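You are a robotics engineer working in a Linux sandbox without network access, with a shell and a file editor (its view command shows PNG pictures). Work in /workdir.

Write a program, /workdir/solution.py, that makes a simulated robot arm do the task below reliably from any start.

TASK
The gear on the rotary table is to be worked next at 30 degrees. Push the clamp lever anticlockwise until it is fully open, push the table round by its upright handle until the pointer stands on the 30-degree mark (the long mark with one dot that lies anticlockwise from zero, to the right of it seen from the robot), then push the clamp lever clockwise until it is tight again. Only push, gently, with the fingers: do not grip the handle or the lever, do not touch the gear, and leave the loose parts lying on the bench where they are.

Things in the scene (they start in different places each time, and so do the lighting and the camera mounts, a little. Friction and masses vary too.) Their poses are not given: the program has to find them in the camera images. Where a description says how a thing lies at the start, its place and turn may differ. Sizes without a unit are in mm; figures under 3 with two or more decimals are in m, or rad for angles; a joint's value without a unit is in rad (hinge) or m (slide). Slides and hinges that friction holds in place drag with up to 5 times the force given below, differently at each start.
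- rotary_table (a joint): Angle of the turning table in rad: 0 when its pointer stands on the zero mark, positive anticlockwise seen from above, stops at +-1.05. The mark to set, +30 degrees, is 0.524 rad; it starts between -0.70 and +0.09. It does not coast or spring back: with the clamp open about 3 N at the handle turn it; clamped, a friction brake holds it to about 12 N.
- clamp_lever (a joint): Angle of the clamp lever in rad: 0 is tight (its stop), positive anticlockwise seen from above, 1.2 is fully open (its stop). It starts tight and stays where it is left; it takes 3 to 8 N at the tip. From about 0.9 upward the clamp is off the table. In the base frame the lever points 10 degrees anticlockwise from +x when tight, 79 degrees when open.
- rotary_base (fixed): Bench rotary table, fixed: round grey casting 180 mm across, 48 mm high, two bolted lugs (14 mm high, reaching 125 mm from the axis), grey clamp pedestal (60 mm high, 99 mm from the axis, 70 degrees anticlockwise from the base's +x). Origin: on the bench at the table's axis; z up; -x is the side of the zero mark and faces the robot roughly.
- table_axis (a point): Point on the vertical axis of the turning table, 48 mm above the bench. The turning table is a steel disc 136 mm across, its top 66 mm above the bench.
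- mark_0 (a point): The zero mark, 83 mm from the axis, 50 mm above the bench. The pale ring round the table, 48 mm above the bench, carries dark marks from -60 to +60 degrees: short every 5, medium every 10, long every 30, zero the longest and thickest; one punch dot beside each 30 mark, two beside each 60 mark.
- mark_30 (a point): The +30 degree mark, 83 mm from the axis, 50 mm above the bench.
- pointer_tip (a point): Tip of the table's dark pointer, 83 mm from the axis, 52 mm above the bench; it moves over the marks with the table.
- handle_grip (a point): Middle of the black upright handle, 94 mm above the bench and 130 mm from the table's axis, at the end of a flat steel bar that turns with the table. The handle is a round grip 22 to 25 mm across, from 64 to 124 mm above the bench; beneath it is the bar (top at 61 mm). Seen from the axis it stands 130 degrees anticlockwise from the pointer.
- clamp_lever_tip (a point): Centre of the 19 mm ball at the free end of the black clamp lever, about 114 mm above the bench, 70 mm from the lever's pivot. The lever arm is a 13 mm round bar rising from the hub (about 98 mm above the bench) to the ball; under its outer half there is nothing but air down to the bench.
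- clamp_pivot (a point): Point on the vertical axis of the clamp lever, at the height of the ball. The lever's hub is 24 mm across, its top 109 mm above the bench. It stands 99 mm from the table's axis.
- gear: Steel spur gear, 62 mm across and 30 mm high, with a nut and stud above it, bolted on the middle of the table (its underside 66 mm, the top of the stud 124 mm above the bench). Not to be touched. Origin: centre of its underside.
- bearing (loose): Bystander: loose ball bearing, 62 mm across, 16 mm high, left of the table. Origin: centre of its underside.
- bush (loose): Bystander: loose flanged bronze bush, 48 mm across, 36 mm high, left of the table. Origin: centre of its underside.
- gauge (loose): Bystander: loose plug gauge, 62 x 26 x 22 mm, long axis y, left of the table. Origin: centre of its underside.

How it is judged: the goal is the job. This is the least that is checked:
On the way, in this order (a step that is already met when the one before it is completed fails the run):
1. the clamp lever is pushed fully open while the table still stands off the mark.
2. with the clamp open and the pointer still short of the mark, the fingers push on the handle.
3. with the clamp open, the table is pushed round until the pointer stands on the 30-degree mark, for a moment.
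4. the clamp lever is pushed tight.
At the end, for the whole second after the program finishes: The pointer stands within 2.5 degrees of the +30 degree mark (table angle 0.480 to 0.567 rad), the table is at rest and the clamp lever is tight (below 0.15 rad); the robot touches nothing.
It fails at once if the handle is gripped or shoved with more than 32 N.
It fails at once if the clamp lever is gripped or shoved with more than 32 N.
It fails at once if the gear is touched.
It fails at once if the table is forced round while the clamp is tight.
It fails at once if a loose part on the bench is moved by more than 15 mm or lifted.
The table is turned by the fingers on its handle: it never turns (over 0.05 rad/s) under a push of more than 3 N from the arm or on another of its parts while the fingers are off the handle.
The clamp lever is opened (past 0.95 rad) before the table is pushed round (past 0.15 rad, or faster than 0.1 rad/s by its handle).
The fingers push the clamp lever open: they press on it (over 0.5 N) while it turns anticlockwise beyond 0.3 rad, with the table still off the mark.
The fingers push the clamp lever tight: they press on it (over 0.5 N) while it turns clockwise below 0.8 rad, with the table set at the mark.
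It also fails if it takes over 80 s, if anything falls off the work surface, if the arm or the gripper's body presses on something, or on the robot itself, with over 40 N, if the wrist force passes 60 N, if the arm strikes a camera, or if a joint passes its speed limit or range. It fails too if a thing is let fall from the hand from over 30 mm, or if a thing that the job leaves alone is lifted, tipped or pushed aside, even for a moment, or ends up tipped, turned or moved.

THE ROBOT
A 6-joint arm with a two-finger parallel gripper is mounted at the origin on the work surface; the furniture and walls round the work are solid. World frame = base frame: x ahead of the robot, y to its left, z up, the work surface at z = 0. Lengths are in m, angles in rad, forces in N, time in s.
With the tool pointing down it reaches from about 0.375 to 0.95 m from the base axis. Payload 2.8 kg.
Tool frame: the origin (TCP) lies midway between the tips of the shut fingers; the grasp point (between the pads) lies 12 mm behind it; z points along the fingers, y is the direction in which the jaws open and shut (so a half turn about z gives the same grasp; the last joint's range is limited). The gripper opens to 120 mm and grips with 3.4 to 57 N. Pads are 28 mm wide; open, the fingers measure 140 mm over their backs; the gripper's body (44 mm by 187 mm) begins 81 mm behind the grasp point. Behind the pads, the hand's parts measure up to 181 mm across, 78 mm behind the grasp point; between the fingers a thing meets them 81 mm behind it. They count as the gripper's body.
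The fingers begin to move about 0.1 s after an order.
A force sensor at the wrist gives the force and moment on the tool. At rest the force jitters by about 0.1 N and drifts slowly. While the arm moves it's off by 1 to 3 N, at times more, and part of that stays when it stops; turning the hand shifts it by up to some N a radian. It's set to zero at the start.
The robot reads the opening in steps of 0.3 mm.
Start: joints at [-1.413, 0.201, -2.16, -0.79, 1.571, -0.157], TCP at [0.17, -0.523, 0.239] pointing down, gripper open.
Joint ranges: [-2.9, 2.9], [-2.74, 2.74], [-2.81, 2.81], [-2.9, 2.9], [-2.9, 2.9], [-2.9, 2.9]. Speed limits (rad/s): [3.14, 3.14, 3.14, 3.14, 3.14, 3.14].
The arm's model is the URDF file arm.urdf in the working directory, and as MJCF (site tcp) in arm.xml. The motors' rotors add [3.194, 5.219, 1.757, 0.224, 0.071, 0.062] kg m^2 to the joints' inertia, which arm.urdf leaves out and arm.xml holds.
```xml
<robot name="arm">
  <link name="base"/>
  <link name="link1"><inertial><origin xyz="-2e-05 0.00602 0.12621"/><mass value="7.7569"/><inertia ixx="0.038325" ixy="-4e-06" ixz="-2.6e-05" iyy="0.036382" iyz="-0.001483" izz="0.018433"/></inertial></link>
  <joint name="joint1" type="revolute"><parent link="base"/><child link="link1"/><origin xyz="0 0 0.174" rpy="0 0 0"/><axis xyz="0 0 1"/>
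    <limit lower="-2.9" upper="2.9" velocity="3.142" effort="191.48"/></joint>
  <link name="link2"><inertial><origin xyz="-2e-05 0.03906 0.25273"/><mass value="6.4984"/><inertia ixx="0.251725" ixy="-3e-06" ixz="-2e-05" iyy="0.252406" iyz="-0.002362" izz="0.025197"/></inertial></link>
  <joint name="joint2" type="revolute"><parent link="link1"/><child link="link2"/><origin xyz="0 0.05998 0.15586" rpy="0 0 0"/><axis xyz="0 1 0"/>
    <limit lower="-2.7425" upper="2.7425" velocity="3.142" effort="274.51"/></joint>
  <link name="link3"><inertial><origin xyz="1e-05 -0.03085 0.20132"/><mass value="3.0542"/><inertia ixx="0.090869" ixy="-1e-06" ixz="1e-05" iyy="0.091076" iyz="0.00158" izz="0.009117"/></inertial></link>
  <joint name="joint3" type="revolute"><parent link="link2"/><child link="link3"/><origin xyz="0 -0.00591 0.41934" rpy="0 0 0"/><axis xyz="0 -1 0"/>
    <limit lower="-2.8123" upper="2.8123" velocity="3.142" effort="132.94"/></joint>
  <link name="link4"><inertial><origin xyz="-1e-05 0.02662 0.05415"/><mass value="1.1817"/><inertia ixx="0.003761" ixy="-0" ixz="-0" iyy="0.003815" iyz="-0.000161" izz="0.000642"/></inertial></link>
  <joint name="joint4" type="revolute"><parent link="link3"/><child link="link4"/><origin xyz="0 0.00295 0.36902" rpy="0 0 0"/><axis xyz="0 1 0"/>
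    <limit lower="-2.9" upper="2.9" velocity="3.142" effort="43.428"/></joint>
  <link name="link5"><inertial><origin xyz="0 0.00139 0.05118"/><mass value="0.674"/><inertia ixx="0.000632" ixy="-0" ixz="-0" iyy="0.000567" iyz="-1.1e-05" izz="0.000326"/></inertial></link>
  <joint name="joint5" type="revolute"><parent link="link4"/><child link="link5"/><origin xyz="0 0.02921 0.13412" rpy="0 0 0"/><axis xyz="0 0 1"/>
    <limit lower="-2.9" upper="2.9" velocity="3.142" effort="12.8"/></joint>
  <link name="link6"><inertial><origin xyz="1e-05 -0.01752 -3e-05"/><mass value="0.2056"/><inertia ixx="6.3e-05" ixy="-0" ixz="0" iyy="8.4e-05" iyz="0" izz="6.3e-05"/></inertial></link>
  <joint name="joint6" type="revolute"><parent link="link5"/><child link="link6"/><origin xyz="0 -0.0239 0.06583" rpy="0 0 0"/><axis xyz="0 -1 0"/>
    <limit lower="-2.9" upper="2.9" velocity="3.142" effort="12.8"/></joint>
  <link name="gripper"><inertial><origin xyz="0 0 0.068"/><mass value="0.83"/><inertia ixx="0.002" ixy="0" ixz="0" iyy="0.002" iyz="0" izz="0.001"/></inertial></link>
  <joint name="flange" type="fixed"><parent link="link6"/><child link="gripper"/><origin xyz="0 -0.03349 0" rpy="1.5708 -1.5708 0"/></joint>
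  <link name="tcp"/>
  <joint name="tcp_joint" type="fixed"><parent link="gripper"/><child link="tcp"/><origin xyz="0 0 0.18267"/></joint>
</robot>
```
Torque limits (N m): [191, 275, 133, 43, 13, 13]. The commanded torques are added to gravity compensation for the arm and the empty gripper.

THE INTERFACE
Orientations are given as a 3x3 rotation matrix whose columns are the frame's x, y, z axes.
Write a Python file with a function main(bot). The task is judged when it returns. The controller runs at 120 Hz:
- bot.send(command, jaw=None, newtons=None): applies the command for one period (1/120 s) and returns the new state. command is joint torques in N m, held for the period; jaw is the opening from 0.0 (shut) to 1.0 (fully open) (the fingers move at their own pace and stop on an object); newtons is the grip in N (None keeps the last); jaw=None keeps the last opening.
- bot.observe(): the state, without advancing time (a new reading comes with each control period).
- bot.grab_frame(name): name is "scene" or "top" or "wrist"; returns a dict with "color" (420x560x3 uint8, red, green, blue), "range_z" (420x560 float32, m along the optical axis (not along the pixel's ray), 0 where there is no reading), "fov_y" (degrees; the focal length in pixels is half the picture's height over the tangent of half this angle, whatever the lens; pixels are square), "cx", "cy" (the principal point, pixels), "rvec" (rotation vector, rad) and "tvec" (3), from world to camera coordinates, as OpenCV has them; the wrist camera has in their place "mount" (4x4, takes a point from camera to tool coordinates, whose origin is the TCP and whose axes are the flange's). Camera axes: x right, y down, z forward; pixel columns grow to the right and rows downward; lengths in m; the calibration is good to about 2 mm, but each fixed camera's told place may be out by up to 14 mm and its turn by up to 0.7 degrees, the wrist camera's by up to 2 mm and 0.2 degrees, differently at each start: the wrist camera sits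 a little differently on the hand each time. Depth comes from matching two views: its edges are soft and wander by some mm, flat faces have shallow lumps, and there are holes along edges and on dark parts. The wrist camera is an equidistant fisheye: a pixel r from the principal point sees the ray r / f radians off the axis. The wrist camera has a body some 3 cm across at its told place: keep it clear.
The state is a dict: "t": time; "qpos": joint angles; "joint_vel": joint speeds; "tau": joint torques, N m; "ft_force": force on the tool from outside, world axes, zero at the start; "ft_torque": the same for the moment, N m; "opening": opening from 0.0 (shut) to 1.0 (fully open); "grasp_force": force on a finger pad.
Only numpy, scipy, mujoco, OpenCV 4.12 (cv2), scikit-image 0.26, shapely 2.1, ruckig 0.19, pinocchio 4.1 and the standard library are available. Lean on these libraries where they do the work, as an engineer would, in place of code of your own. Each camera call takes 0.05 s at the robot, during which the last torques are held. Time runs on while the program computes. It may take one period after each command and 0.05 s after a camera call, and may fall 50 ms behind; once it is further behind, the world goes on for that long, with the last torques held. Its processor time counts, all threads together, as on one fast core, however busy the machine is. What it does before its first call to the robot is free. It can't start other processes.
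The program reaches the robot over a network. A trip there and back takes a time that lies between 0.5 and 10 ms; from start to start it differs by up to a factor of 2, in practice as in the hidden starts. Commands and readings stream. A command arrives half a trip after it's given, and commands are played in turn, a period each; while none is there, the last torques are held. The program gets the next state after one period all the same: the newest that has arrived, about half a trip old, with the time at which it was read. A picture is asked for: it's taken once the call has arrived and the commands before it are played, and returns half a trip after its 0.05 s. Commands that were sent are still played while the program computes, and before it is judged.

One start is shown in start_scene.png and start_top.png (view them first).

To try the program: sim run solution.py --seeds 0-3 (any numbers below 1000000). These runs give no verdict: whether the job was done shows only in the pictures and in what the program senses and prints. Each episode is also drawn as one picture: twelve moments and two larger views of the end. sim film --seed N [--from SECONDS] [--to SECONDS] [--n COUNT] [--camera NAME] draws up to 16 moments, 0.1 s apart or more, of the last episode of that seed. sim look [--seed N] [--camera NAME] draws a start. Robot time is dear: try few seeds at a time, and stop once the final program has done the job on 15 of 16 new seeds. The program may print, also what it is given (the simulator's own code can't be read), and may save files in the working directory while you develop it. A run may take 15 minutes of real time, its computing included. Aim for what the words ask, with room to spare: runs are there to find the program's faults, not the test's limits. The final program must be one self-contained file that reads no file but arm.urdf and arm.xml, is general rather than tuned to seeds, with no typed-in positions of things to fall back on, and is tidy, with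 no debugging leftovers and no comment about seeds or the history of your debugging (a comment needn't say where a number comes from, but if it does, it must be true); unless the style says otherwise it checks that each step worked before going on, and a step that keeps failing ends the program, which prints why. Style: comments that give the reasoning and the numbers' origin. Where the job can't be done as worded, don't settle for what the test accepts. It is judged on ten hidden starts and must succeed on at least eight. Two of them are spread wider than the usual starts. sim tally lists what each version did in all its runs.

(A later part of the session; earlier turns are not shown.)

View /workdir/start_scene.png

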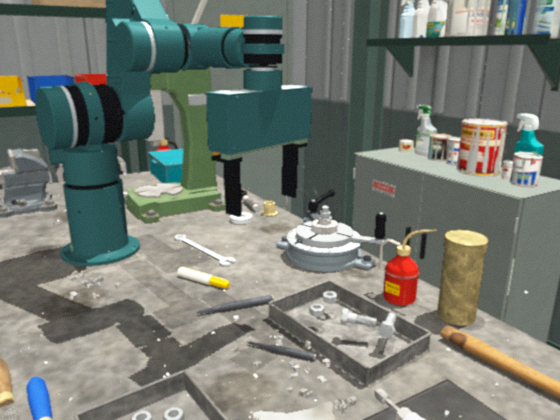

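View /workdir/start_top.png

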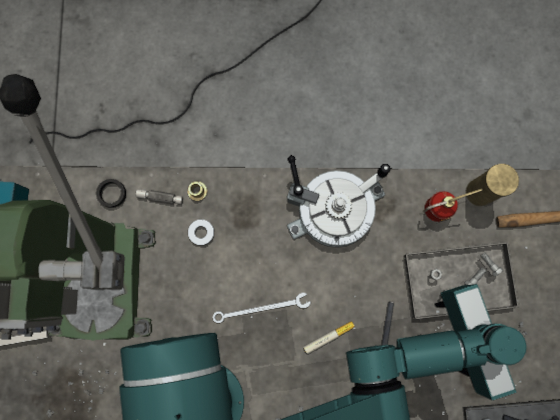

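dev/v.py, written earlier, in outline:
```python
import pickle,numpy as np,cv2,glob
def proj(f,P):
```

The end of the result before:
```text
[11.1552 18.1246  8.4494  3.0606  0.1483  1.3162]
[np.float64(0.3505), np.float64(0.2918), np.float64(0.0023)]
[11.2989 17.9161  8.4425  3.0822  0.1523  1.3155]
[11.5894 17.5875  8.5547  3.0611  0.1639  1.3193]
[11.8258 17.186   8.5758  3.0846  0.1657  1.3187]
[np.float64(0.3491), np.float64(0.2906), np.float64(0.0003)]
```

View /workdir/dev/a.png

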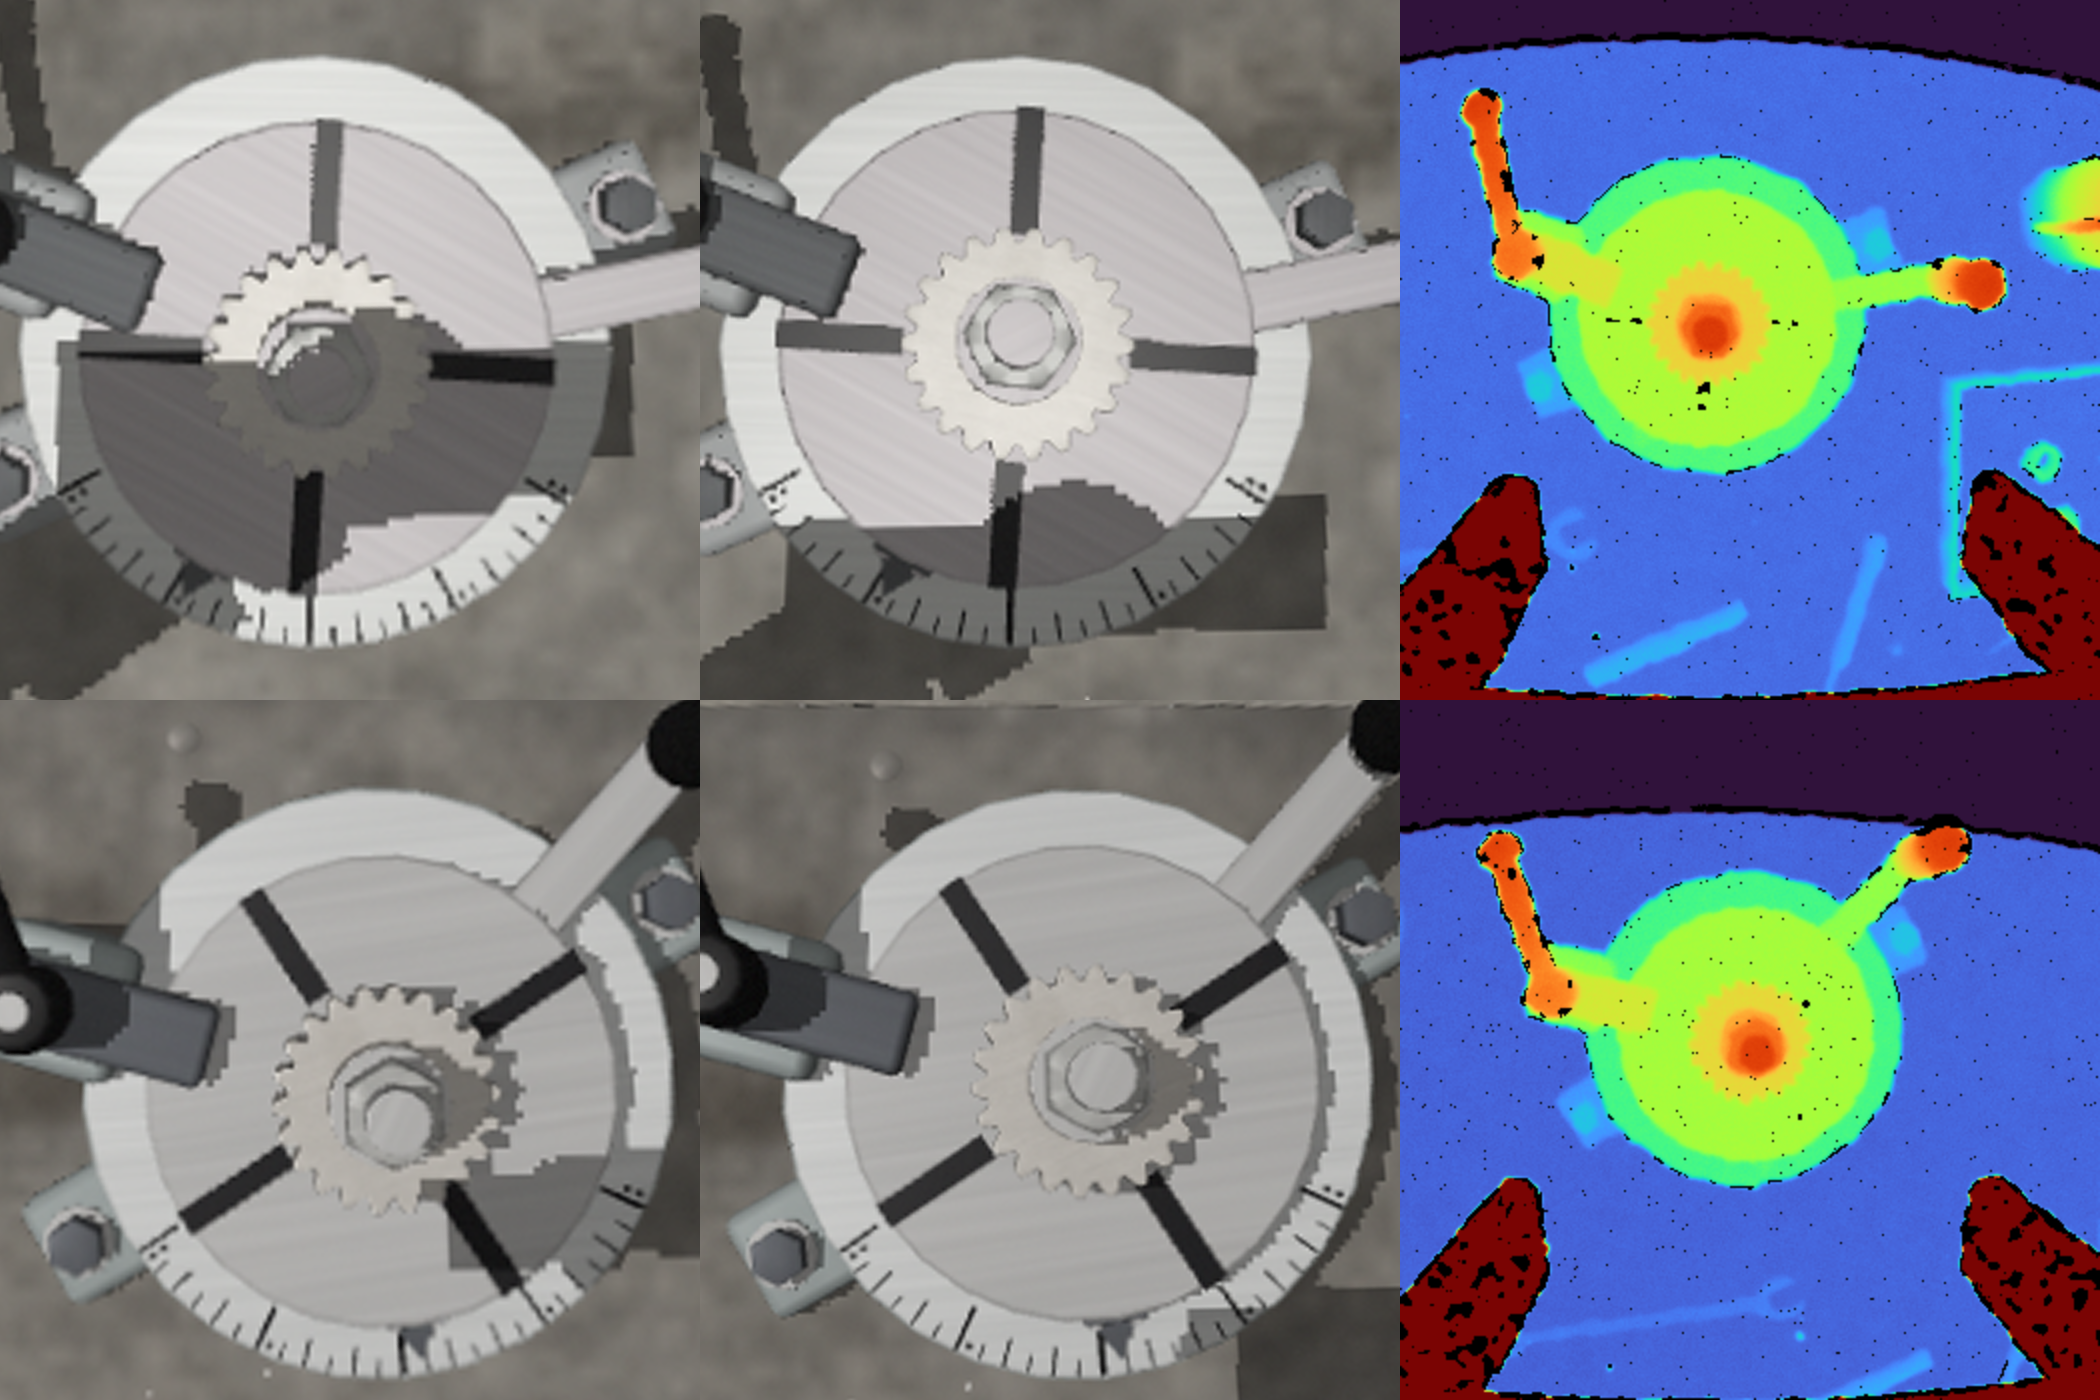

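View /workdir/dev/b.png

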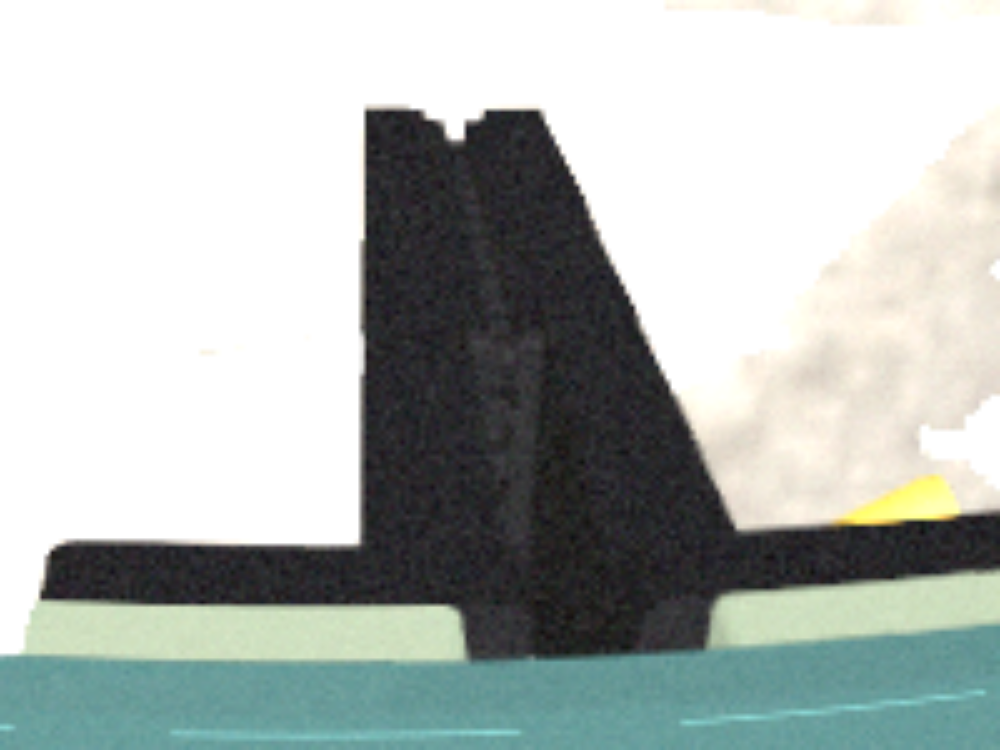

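```bash
cd /workdir; cat > dev/fr.py <<'E'
import pickle,numpy as np,glob,cv2
from v import *
for n in sorted(glob.glob('dev/e1_*.pkl')):
    L=pickle.load(open(n,'rb'))['log']; out=[]
    for j in (0,1,2,3,5):
        v=L[:,14+j]; a=np.gradient(np.convolve(v,np.ones(7)/7,'same'),L[:,0]); m=np.abs(v)>.02
        out.append(np.linalg.lstsq(np.c_[np.sign(v),v,a][m],L[m,20+j],rcond=None)[0][:2].round(2))
    print(*out)
d=pickle.load(open('dev/e1_435_189.pkl','rb'));f=d['fs'][2]
c=d['c']+np.array([350-383,350-378])*.0003
r,a=np.meshgrid(np.arange(.095,.06,-.0001),np.radians(np.arange(115,250,.075)),indexing='ij')
P=np.stack([c[0]+r*np.cos(a),c[1]+r*np.sin(a),r*0+.05],-1)
im=cv2.remap(f['color'][...,::-1],*proj(f,P),cv2.INTER_CUBIC)
for k in range(50,350,50): im[k,::8]=(0,0,255)
cv2.imwrite('dev/a.png',im)
E
python dev/fr.py
```

View /workdir/dev/a.png

```text
[10.12  4.53] [16.85 11.3 ] [8.12 3.26] [2.98 0.94] [0.79 0.43]
[10.13  4.6 ] [16.9  11.35] [8.12 3.34] [2.99 0.9 ] [0.79 0.43]
[10.14  4.57] [16.86 10.6 ] [8.17 3.  ] [2.98 0.99] [0.78 0.43]
[10.15  4.58] [16.86 10.49] [8.12 3.25] [2.98 1.  ] [0.78 0.44]
```

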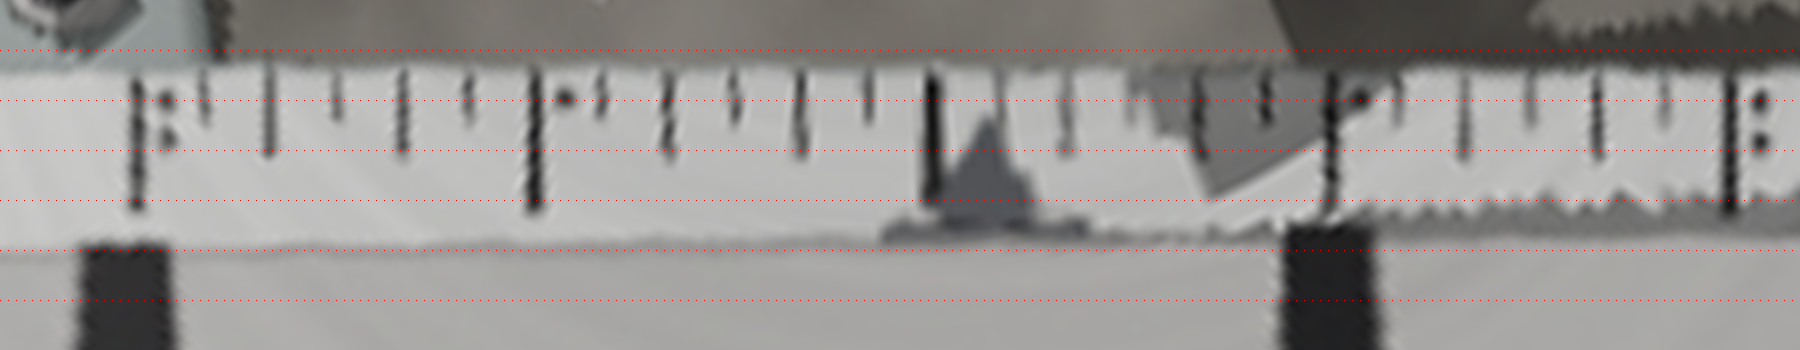

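```bash
cd /workdir; cat > solution.py <<'E'
"""Index a bench rotary table to 30 degrees: unclamp, push it round, clamp again.

The top camera finds the table roughly. Everything else is measured with the wrist camera
from above the table, and measured again after every push to check that the push worked.
All pushing is done with the back of one finger of the shut gripper, so nothing can be gripped.

Units are m, rad, N and s. A "bearing" is a direction in the world's xy plane.
Dimensions are those of the task description unless a comment says otherwise.
"""
from dataclasses import dataclass

import cv2
import mujoco
import numpy as np
from ruckig import InputParameter, Ruckig, Trajectory
from scipy.ndimage import grey_closing, map_coordinates
from scipy.optimize import least_squares
from scipy.spatial.transform import Rotation

cv2.setNumThreads(1)  # all threads' time is charged, so more of them gain nothing

DT = 1 / 120
DEG = np.pi / 180

# The rotary table. Bearings are relative to its base's +x.
RING_Z, DISC_Z, DISC_RADIUS = 0.048, 0.066, 0.068
ZERO_BEARING = 180 * DEG
HANDLE_BEARING = ZERO_BEARING + 130 * DEG  # with the pointer on zero
HANDLE_ARM, HANDLE_RADIUS = 0.130, 0.012
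PIVOT_BEARING, PIVOT_DISTANCE = 70 * DEG, 0.099
LEVER_BEARING = 10 * DEG  # when tight
LEVER_ARM, BALL_RADIUS = 0.070, 0.0095
LEVER_TIGHT, LEVER_OPEN = 0.0, 1.2
TARGET = 30 * DEG

# When a step counts as done.
SET_TOLERANCE = 1.0 * DEG  # leaves over half of the allowed 2.5 degrees for reading errors
FINAL_TOLERANCE = 2.0 * DEG
LEVER_TOLERANCE = 0.08  # about half of the 0.15 rad that still counts as tight
ATTEMPTS = 3

# The hand.
FINGER_HALF = 0.009  # the shut fingers taper from 21 to 17 mm in the wrist camera's picture
PUSH_Z = 0.097  # fingertips 17 mm under the ball's centre, 27 mm under the handle's top
CLEAR_Z = 0.160  # fingertips 36 mm over the tallest parts, the stud and the handle
VIEW_Z, VIEW_BACK = 0.26, 0.055  # puts scale, bar and lever in view, clear of the fingers
MIN_REACH = 0.385  # 10 mm outside the arm's inner limit
STANDOFF = 0.012  # gap at which the fingers come down, several times the camera's error

# Pushing.
PUSH_SPEED, CREEP_SPEED, PUSH_ACCEL = 0.035, 0.007, 0.08
FORCE_LIMIT = 24.0  # the limit is 32 N, and the moving sensor may be some 3 N out
BUMP_FORCE = 10.0  # in free space, well above the sensor's error
STOP_RISE = 5.0  # force over the lever's running drag that tells that it is on its stop
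STOP_ZONE = 0.12  # rad either side of the expected stop: 8 mm at the ball


class Failure(Exception):
    """The job cannot go on; the message says why."""


def unit(bearing):
    return np.stack([np.cos(bearing), np.sin(bearing)], axis=-1)


def wrap(angle):
    return (angle + np.pi) % (2 * np.pi) - np.pi


def to_polar(xy, centre):
    offset = xy - centre
    return np.hypot(offset[..., 0], offset[..., 1]), np.arctan2(offset[..., 1], offset[..., 0])


# ---------------------------------------------------------------- arm

class Arm:
    """Computed-torque control of a downward-pointing hand. A pose is (x, y, z, yaw)."""

    # Gains per unit inertia: about 19 rad/s, low enough for some 25 ms of loop delay.
    KP, KD, KI = 350.0, 32.0, 1400.0
    # Joint friction, fitted to torques logged in free motion. Joint 5 hardly moves with the
    # hand pointing down, so it is left to its own friction, which helps to hold it.
    COULOMB = np.array([10.1, 16.9, 8.1, 3.0, 0.0, 0.8])
    VISCOUS = np.array([4.6, 11.0, 3.2, 1.0, 0.0, 0.4])

    def __init__(self, bot):
        self.bot = bot
        self.model = mujoco.MjModel.from_xml_path("arm.xml")
        self.model.opt.gravity[:] = 0  # the robot compensates gravity itself
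        self.data = mujoco.MjData(self.model)
        self.state = bot.observe()
        self.q_ref = np.array(self.state["qpos"])
        self.v_ref = np.zeros(6)
        self.integral = np.zeros(6)
        self.force_zero = np.zeros(3)
        self.filtered_force = np.zeros(3)
        position, rotation = self.tool()
        self.target = np.append(position, np.arctan2(rotation[1, 0], rotation[0, 0]))
        self.q_ref = self._follow(self.target)

    def _forward(self, q):
        self.data.qpos[:] = q
        mujoco.mj_kinematics(self.model, self.data)
        tcp = self.data.site("tcp")
        return tcp.xpos.copy(), tcp.xmat.reshape(3, 3).copy()

    def _follow(self, pose):
        """Joint angles for a pose near the last one, so that one Newton step is enough."""
        position, rotation = self._forward(self.q_ref)
        mujoco.mj_comPos(self.model, self.data)
        jacobian = np.zeros((6, 6))
        mujoco.mj_jacSite(self.model, self.data, jacobian[:3], jacobian[3:],
                          self.model.site("tcp").id)
        c, s = unit(pose[3])
        wanted = np.array([[c, s, 0], [s, -c, 0], [0, 0, -1]])
        turn = Rotation.from_matrix(wanted @ rotation.T).as_rotvec()
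        return self.q_ref + np.linalg.solve(jacobian, np.append(pose[:3] - position, turn))

    def tool(self):
        """Measured position and rotation of the TCP."""
        return self._forward(self.state["qpos"])

    def force(self):
        return self.filtered_force - self.force_zero

    def step(self, pose):
        """Track a pose for one control period."""
        q = self._follow(pose)
        if np.any(np.abs(q) > self.model.jnt_range[:, 1] - 0.03):
            raise Failure("the move would take a joint to the end of its range")
        v = (q - self.q_ref) / DT
        error = self.q_ref - self.state["qpos"]
        self.integral += error * DT
        # The clip keeps a sudden halt of the reference from becoming a torque spike.
        accel = (np.clip((v - self.v_ref) / DT, -6, 6) + self.KP * error
                 + self.KD * (v - self.state["joint_vel"]) + self.KI * self.integral)
        self.target, self.q_ref, self.v_ref = np.array(pose), q, v

        self.data.qpos[:], self.data.qvel[:], self.data.qacc[:] = self.state["qpos"], v, accel
        mujoco.mj_inverse(self.model, self.data)
        # Nine tenths of the friction only: overcompensating it would make the joints hunt.
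        friction = 0.9 * self.COULOMB * np.tanh(v / 0.003) + self.VISCOUS * v
        self.state = self.bot.send(self.data.qfrc_inverse + friction, jaw=0.0, newtons=20.0)
        self.filtered_force += 0.3 * (self.state["ft_force"] - self.filtered_force)

    def hold(self, seconds):
        for _ in range(round(seconds / DT)):
            self.step(self.target)

    def tare(self):
        """Settle and zero the force reading, which drifts as the arm moves and turns."""
        self.hold(0.2)
        self.force_zero = self.filtered_force.copy()

    def move(self, pose, speed=0.25, guarded=True):
        """Go to a pose on a jerk-limited path; if guarded, give up on meeting anything."""
        request = InputParameter(4)
        request.current_position, request.target_position = list(self.target), list(pose)
        request.max_velocity = [speed] * 3 + [1.4]
        request.max_acceleration = [0.7] * 3 + [4.0]
        request.max_jerk = [5.0] * 3 + [25.0]
        path = Trajectory(4)
        Ruckig(4).calculate(request, path)
        start = self.target
        for t in np.arange(DT, path.duration + DT, DT):
            self.step(np.array(path.at_time(min(t, path.duration))[0]))
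            if guarded and np.linalg.norm(self.force()) > BUMP_FORCE:
                self.move(start, speed=0.05, guarded=False)
                raise Failure("the hand met something where the way should be free")

    def move_to_height(self, z, speed=0.25):
        x, y, _, yaw = self.target
        self.move([x, y, z, yaw], speed)

    def rest(self):
        """Leave the arm to gravity compensation and friction, which hold it while we compute."""
        self.integral[:] = 0
        self.state = self.bot.send(np.zeros(6))

    def photograph(self, camera):
        self.rest()
        frame = self.bot.grab_frame(camera)
        self.state = self.bot.observe()
        return Picture(frame, self.tool())


# ---------------------------------------------------------------- vision

class Picture:
    """A colour and depth picture with its camera's pose in the world."""

    def __init__(self, frame, tool):
        self.colour, depth = frame["color"], frame["range_z"]
        self.focal = depth.shape[0] / 2 / np.tan(frame["fov_y"] * DEG / 2)
        self.principal = np.array([frame["cx"], frame["cy"]])
        self.fisheye = "mount" in frame
        if self.fisheye:
            mount = np.asarray(frame["mount"])
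            self.origin = tool[0] + tool[1] @ mount[:3, 3]
            self.rotation = tool[1] @ mount[:3, :3]
        else:
            self.rotation = Rotation.from_rotvec(frame["rvec"]).as_matrix().T
            self.origin = -self.rotation @ frame["tvec"]

        rows, columns = np.nonzero(depth)
        rays = (np.column_stack([columns, rows]) - self.principal) / self.focal
        if self.fisheye:
            angle = np.maximum(np.hypot(*rays.T), 1e-9)
            rays *= (np.tan(angle) / angle)[:, None]
        z = depth[rows, columns, None]
        points = np.hstack([rays * z, z]) @ self.rotation.T + self.origin
        # Most of what lies near z = 0 is bench, which gives away the camera's height error.
        bench = points[np.abs(points[:, 2]) < 0.025, 2]
        if len(bench) < 1000:
            raise Failure("the camera does not show the bench")
        level = np.array([0, 0, np.median(bench)])
        self.origin = self.origin - level
        points -= level
        # The table is 124 mm tall; this drops the floor and the robot's own fingers.
        self.points = points[(points[:, 2] > -0.03) & (points[:, 2] < 0.15)]

    def log_brightness(self, centre, radii, bearings, z):
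        """Sample a level plane in polar coordinates (wrist camera only).

        In the logarithm a mark has the same contrast in the arm's shadow as out of it.
        """
        xy = centre + radii[..., None] * unit(bearings)
        local = (np.dstack([xy, np.full(xy.shape[:2], z)]) - self.origin) @ self.rotation
        off_axis = np.hypot(local[..., 0], local[..., 1])
        scale = self.focal * np.arctan2(off_axis, local[..., 2]) / off_axis
        pixels = self.principal + scale[..., None] * local[..., :2]
        grey = cv2.cvtColor(self.colour, cv2.COLOR_RGB2GRAY).astype(np.float32)
        return np.log(5 + map_coordinates(grey, [pixels[..., 1], pixels[..., 0]], order=1))


@dataclass
class Table:
    """What one look at the rotary table shows."""
    axis: np.ndarray
    yaw: float  # bearing of the base's +x
    angle: float  # of the pointer on the scale
    lever: float

    @property
    def pivot(self):
        return self.axis + PIVOT_DISTANCE * unit(self.yaw + PIVOT_BEARING)


def find_table(points):
    """Rough axis: where the height map best shows gear, disc, ring and bench in rings."""
    cell = 0.005
    points = points[np.hypot(points[:, 0], points[:, 1]) < 0.95]  # within reach
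    corner = points[:, :2].min(axis=0)
    cells = np.round((points[:, :2] - corner) / cell).astype(int)
    height = np.zeros(cells.max(axis=0) + 1, np.float32)
    height[tuple(cells.T)] = points[:, 2]
    radius = np.hypot(*np.mgrid[-24:25, -24:25]) * cell
    score = np.ones_like(height)
    for inner, outer, low, high in [(0.000, 0.025, 0.080, 0.135), (0.040, 0.062, 0.054, 0.080),
                                    (0.070, 0.084, 0.030, 0.062), (0.102, 0.120, -0.03, 0.020)]:
        band = ((radius >= inner) & (radius <= outer)).astype(np.float32)
        fits = ((height > low) & (height < high)).astype(np.float32)
        score *= cv2.filter2D(fits, -1, band / band.sum())
    if score.max() < 0.2:  # the table scores about 0.6
        raise Failure("no rotary table in view")
    return corner + cell * np.array(np.unravel_index(score.argmax(), score.shape))


def fit_axis(picture):
    """Exact axis: a circle through the pale ring's outer edge, 88 mm out in the pictures."""
    axis = find_table(picture.points)
    bearings = np.arange(0, 360, 2) * DEG
    for window in (0.008, 0.003):
        radii = 0.088 + np.arange(-window, window, 0.0002)
        outside, inside = (picture.log_brightness(axis, radii[:, None] + d, bearings, RING_Z)
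                           for d in (0.0008, -0.0008))
        drop = inside - outside
        edge = axis + radii[drop.argmax(axis=0), None] * unit(bearings)
        edge = edge[drop.max(axis=0) > 0.1]
        # The robust loss ignores rays on which the clamp, the bar or a shadow made the edge.
        fit = least_squares(lambda p: 1000 * (to_polar(edge, p[:2])[0] - p[2]),
                            [*axis, 0.088], loss="cauchy", f_scale=0.5, max_nfev=20)
        axis = fit.x[:2]
    if np.sum(np.abs(fit.fun) < 1.0) < len(bearings) / 3:
        raise Failure("the ring's edge is not clear in the picture")
    return axis


def arm_angle(points, centre, radii, above, zero, span, name):
    """Median angle from the bearing `zero` of the raised points in a sector round a centre."""
    radius, bearing = to_polar(points[points[:, 2] > above, :2], centre)
    angle = wrap(bearing - zero)
    inside = (radius > radii[0]) & (radius < radii[1]) & (angle > span[0]) & (angle < span[1])
    if inside.sum() < 25:  # each of these parts covers some hundreds of pixels
        raise Failure(f"the {name} is not visible")
    return float(np.median(angle[inside]))


def yaw_from_hub(picture, axis):
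    """Rough yaw of the base from the lever's hub, the only tall thing at its distance."""
    return arm_angle(picture.points, axis, (PIVOT_DISTANCE - 0.011, PIVOT_DISTANCE + 0.004),
                     0.095, PIVOT_BEARING, (-70 * DEG, 70 * DEG), "lever's hub")


def yaw_from_marks(picture, axis, rough_yaw):
    """Exact yaw of the base: slide the pattern of the 25 marks along the unwrapped ring."""
    pitch = 0.1 * DEG
    radii = np.arange(0.075, 0.0866, 0.0005)
    bearings = rough_yaw + ZERO_BEARING + np.arange(-700, 701) * pitch
    ring = picture.log_brightness(axis, radii[:, None], bearings, RING_Z + 0.001)
    # Keep only dark lines under 2.5 degrees wide, which drops shadows and the pointer.
    lines = np.minimum(grey_closing(ring, size=(1, 25)) - ring, 0.6)
    pattern = np.zeros((len(radii), 1221), np.float32)
    for mark in range(-60, 61, 5):
        # The inner ends of the long, medium and short marks, measured in the pictures.
        inner = 0.074 if mark % 30 == 0 else 0.079 if mark % 10 == 0 else 0.0825
        pattern[radii > inner, 610 + 10 * mark] = 1
    pattern = cv2.GaussianBlur(pattern, (21, 1), 3.5)
    match = cv2.matchTemplate(lines.astype(np.float32), pattern, cv2.TM_CCOEFF_NORMED)[0]
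    shift = (match.argmax() - len(match) // 2) * pitch
    # Disagreeing with the hub by most of a division would mean counting from the wrong mark.
    if match.max() < 0.3 or abs(shift) > 3.5 * DEG:
        raise Failure("the marks cannot be read")
    return rough_yaw + shift


def read_pointer(picture, axis, yaw, rough_angle):
    """Angle of the pointer: where both flanks of its dark wedge show the most contrast."""
    angles = rough_angle + np.arange(-50, 51) * 0.1 * DEG
    radii = np.arange(0.074, 0.0811, 0.0005)[:, None]
    half_width = 0.49 * (0.0835 - radii)  # the wedge's shape, measured in the pictures
    contrast = 0
    for side in (-1, 1):
        outside, inside = (
            picture.log_brightness(
                axis, radii, yaw + ZERO_BEARING + angles + side * (half_width + d) / radii, 0.052)
            for d in (0.0007, -0.0007))
        # Clipped, so that a black mark beside the pointer cannot outweigh its grey flank.
        contrast = contrast + np.clip(outside - inside, 0, 0.6).mean(axis=0) / 2
    if contrast.max() < 0.15:
        raise Failure("the pointer cannot be read")
    return angles[contrast.argmax()]


def read_table(picture):
    axis = fit_axis(picture)
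    yaw = yaw_from_marks(picture, axis, yaw_from_hub(picture, axis))
    # A shadow can look like the pointer, so the handle's bar says where to look for it.
    bar = arm_angle(picture.points, axis, (0.096, 0.116), 0.045, yaw + HANDLE_BEARING,
                    (-1.15, 1.15), "handle's bar")
    pivot = axis + PIVOT_DISTANCE * unit(yaw + PIVOT_BEARING)
    lever = arm_angle(picture.points, pivot, (0.040, 0.082), 0.095, yaw + LEVER_BEARING,
                      (LEVER_TIGHT - 0.3, LEVER_OPEN + 0.3), "lever")
    return Table(axis, yaw, read_pointer(picture, axis, yaw, bar), lever)


def look(arm, axis, yaw, read):
    """Photograph the table from above and read the picture.

    If that fails, the hand is turned for another try, which moves its shadow.
    """
    for turn in (0.0, -0.5, 0.5):
        xy = axis - VIEW_BACK * unit(yaw + turn)
        xy *= max(1.0, MIN_REACH / np.linalg.norm(xy))
        arm.move([*xy, VIEW_Z, yaw + turn])
        arm.tare()
        try:
            return read(arm.photograph("wrist"))
        except Failure as problem:
            print(f"look failed: {problem}")
    raise Failure("the table could not be read from any of three views")


def survey(arm, axis, yaw):
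    table = look(arm, axis, yaw, read_table)
    print(f"{arm.state['t']:4.1f} s: pointer at {table.angle / DEG:.1f} deg, "
          f"lever at {table.lever:.2f} rad")
    return table


def first_survey(arm):
    """Close in on the table: top camera, a first wrist view, then one squared to its base."""
    def read_base(picture):
        axis = fit_axis(picture)
        return axis, yaw_from_hub(picture, axis)

    rough_axis = find_table(arm.photograph("top").points)
    # The base's zero side faces the robot roughly, so a hand at yaw 0 sees the hub.
    return survey(arm, *look(arm, rough_axis, 0.0, read_base))


# ---------------------------------------------------------------- pushing

class Push:
    """Pushes a round knob along its circle with the flat back of a finger.

    The hand turns with the knob, so the push stays tangential and the finger does not slide.
    `angle` is the knob's joint angle for which the finger is placed to just touch it.
    """

    def __init__(self, arm, centre, zero, radius, knob_radius, direction):
        self.arm, self.centre, self.zero = arm, centre, zero
        self.radius, self.direction = radius, direction
        self.gap = knob_radius + FINGER_HALF
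        self.angle, self.speed = 0.0, 0.0

    def _tangent(self):
        return self.direction * unit(self.zero + self.angle + np.pi / 2)

    def _pose(self, z):
        bearing = self.zero + self.angle
        xy = self.centre + self.radius * unit(bearing) - self.gap * self._tangent()
        return np.array([*xy, z, bearing])

    def resistance(self):
        return -self.arm.force()[:2] @ self._tangent()

    def come_down(self, knob_angle):
        """Lower the fingers a little behind the knob."""
        self.angle = knob_angle - self.direction * STANDOFF / self.radius
        self.arm.move(self._pose(CLEAR_Z))
        self.arm.move(self._pose(PUSH_Z), speed=0.08)
        self.arm.tare()

    def sweep(self, goal, speed, stop_force=FORCE_LIMIT, final_speed=0.0):
        """Push on to `goal` unless the force stops us first. Returns (arrived, forces)."""
        forces = []
        while (left := self.direction * (goal - self.angle) * self.radius) > 1e-6:
            braking = np.sqrt(final_speed ** 2 + 2 * PUSH_ACCEL * left)
            self.speed = min(self.speed + PUSH_ACCEL * DT, speed, braking)
            self.angle += self.direction * min(self.speed * DT, left) / self.radius
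            self.arm.step(self._pose(PUSH_Z))
            forces.append(self.resistance())
            if forces[-1] > stop_force or np.linalg.norm(self.arm.force()) > FORCE_LIMIT:
                return False, forces
        return True, forces

    def withdraw(self):
        """Back off before rising, so that the finger does not drag on the knob."""
        self.angle -= self.direction * STANDOFF / self.radius
        self.arm.move(self._pose(PUSH_Z), speed=0.05, guarded=False)
        self.arm.move(self._pose(CLEAR_Z))


def push_lever(arm, table, stop):
    """Push the lever briskly to near a stop, then creep until the stop is felt."""
    direction = np.sign(stop - table.lever)
    push = Push(arm, table.pivot, table.yaw + LEVER_BEARING, LEVER_ARM, BALL_RADIUS, direction)
    push.come_down(table.lever)
    free, forces = push.sweep(stop - direction * STOP_ZONE, PUSH_SPEED, final_speed=CREEP_SPEED)
    if free:
        # The drag differs at each start, so take it from the last half second. On a repeat
        # there may be no such run-up; then the description's highest figure, 8 N, stands in.
        drag = np.median(forces[-60:]) if len(forces) > 150 else 8.0
        forces += push.sweep(stop + direction * STOP_ZONE, CREEP_SPEED, drag + STOP_RISE)[1]
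    push.withdraw()
    print(f"pushed the lever with up to {max(forces):.1f} N")


def push_handle(arm, table, goal):
    """Push the handle as far as puts the table at `goal`, going by the finger's place."""
    push = Push(arm, table.axis, table.yaw + HANDLE_BEARING, HANDLE_ARM, HANDLE_RADIUS,
                np.sign(goal - table.angle))
    push.come_down(table.angle)
    arrived, forces = push.sweep(goal, PUSH_SPEED)
    if arrived:
        arm.hold(0.3)  # lets the loaded arm catch up with its reference
    push.withdraw()
    print(f"pushed the handle with up to {max(forces):.1f} N")
    if not arrived:
        raise Failure("the table does not turn under a gentle push")


# ---------------------------------------------------------------- the job

def set_lever(arm, table, stop, name):
    for _ in range(ATTEMPTS):
        push_lever(arm, table, stop)
        table = survey(arm, table.axis, table.yaw)
        if abs(table.lever - stop) < LEVER_TOLERANCE:
            return table
    raise Failure(f"the lever is still not {name} after {ATTEMPTS} pushes")


def set_table(arm, table):
    for _ in range(ATTEMPTS):
        push_handle(arm, table, TARGET)
        table = survey(arm, table.axis, table.yaw)
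        if abs(table.angle - TARGET) < SET_TOLERANCE:
            return table
    raise Failure(f"the pointer is still off the mark after {ATTEMPTS} pushes")


def main(bot):
    arm = Arm(bot)
    try:
        table = first_survey(arm)
        table = set_lever(arm, table, LEVER_OPEN, "open")
        table = set_table(arm, table)
        table = set_lever(arm, table, LEVER_TIGHT, "tight")
        if abs(table.angle - TARGET) > FINAL_TOLERANCE:
            raise Failure("the pointer left the mark while the clamp was tightened")
        print("done: the table is clamped at the 30-degree mark")
    except Failure as problem:
        print(f"stopped: {problem}")
    arm.rest()
E
cat > dev/t.py <<'E'
import sys,pickle,glob,time; sys.path.insert(0,'.')
from solution import *
np.set_printoptions(precision=4,suppress=True,linewidth=170)
for n in sorted(glob.glob('dev/e1_*.pkl')):
    d=pickle.load(open(n,'rb')); print(n,find_table(Picture(d['top'],None).points))
    for f in d['fs']:
        try:
            t0=time.process_time();p=Picture(f,f['tool2']); t=read_table(p);t0=time.process_time()-t0
            bar=arm_angle(p.points, t.axis, (0.096, 0.116), 0.045, t.yaw + HANDLE_BEARING,(-1.15, 1.15), "")
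            print(t.axis,np.round([t.yaw/DEG,yaw_from_hub(p,t.axis)/DEG,t.angle/DEG,bar/DEG,t.lever,t0],2))
        except Failure as e: print(e)
E
python dev/t.py
```

```text
dev/e1_385_329.pkl [ 0.3867 -0.3262]
[ 0.3846 -0.3195] [ -1.23  -2.13 -27.46 -27.06  -0.     0.4 ]
[ 0.384  -0.3193] [ -1.23  -1.93 -27.42 -27.12  -0.02   0.31]
[ 0.3844 -0.3195] [ -1.24  -1.34 -27.31 -27.11  -0.     0.38]
dev/e1_415_309.pkl [ 0.4162 -0.3103]
[ 0.4064 -0.3121] [-21.45 -22.15  -0.99  -0.69  -0.02   0.34]
[ 0.4064 -0.3108] [-21.51 -22.31  -0.69  -1.39  -0.02   0.33]
the lever is not visible
dev/e1_425_219.pkl [ 0.4281 -0.2192]
[ 0.4359 -0.241 ] [ 11.21  10.31 -34.62 -33.72  -0.02   0.35]
[ 0.4377 -0.2416] [ 11.12  11.02 -34.49 -33.99  -0.02   0.32]
[ 0.4359 -0.2411] [ 11.22  11.52 -34.78 -34.08   0.     0.37]
dev/e1_435_189.pkl [ 0.4382 -0.1919]
[ 0.4247 -0.1983] [5.06 4.06 3.98 3.68 0.   0.32]
[ 0.4244 -0.1958] [5.08 4.08 4.13 4.03 0.   0.4 ]
[ 0.4246 -0.1984] [5.06 5.36 3.89 3.99 0.01 0.44]
```

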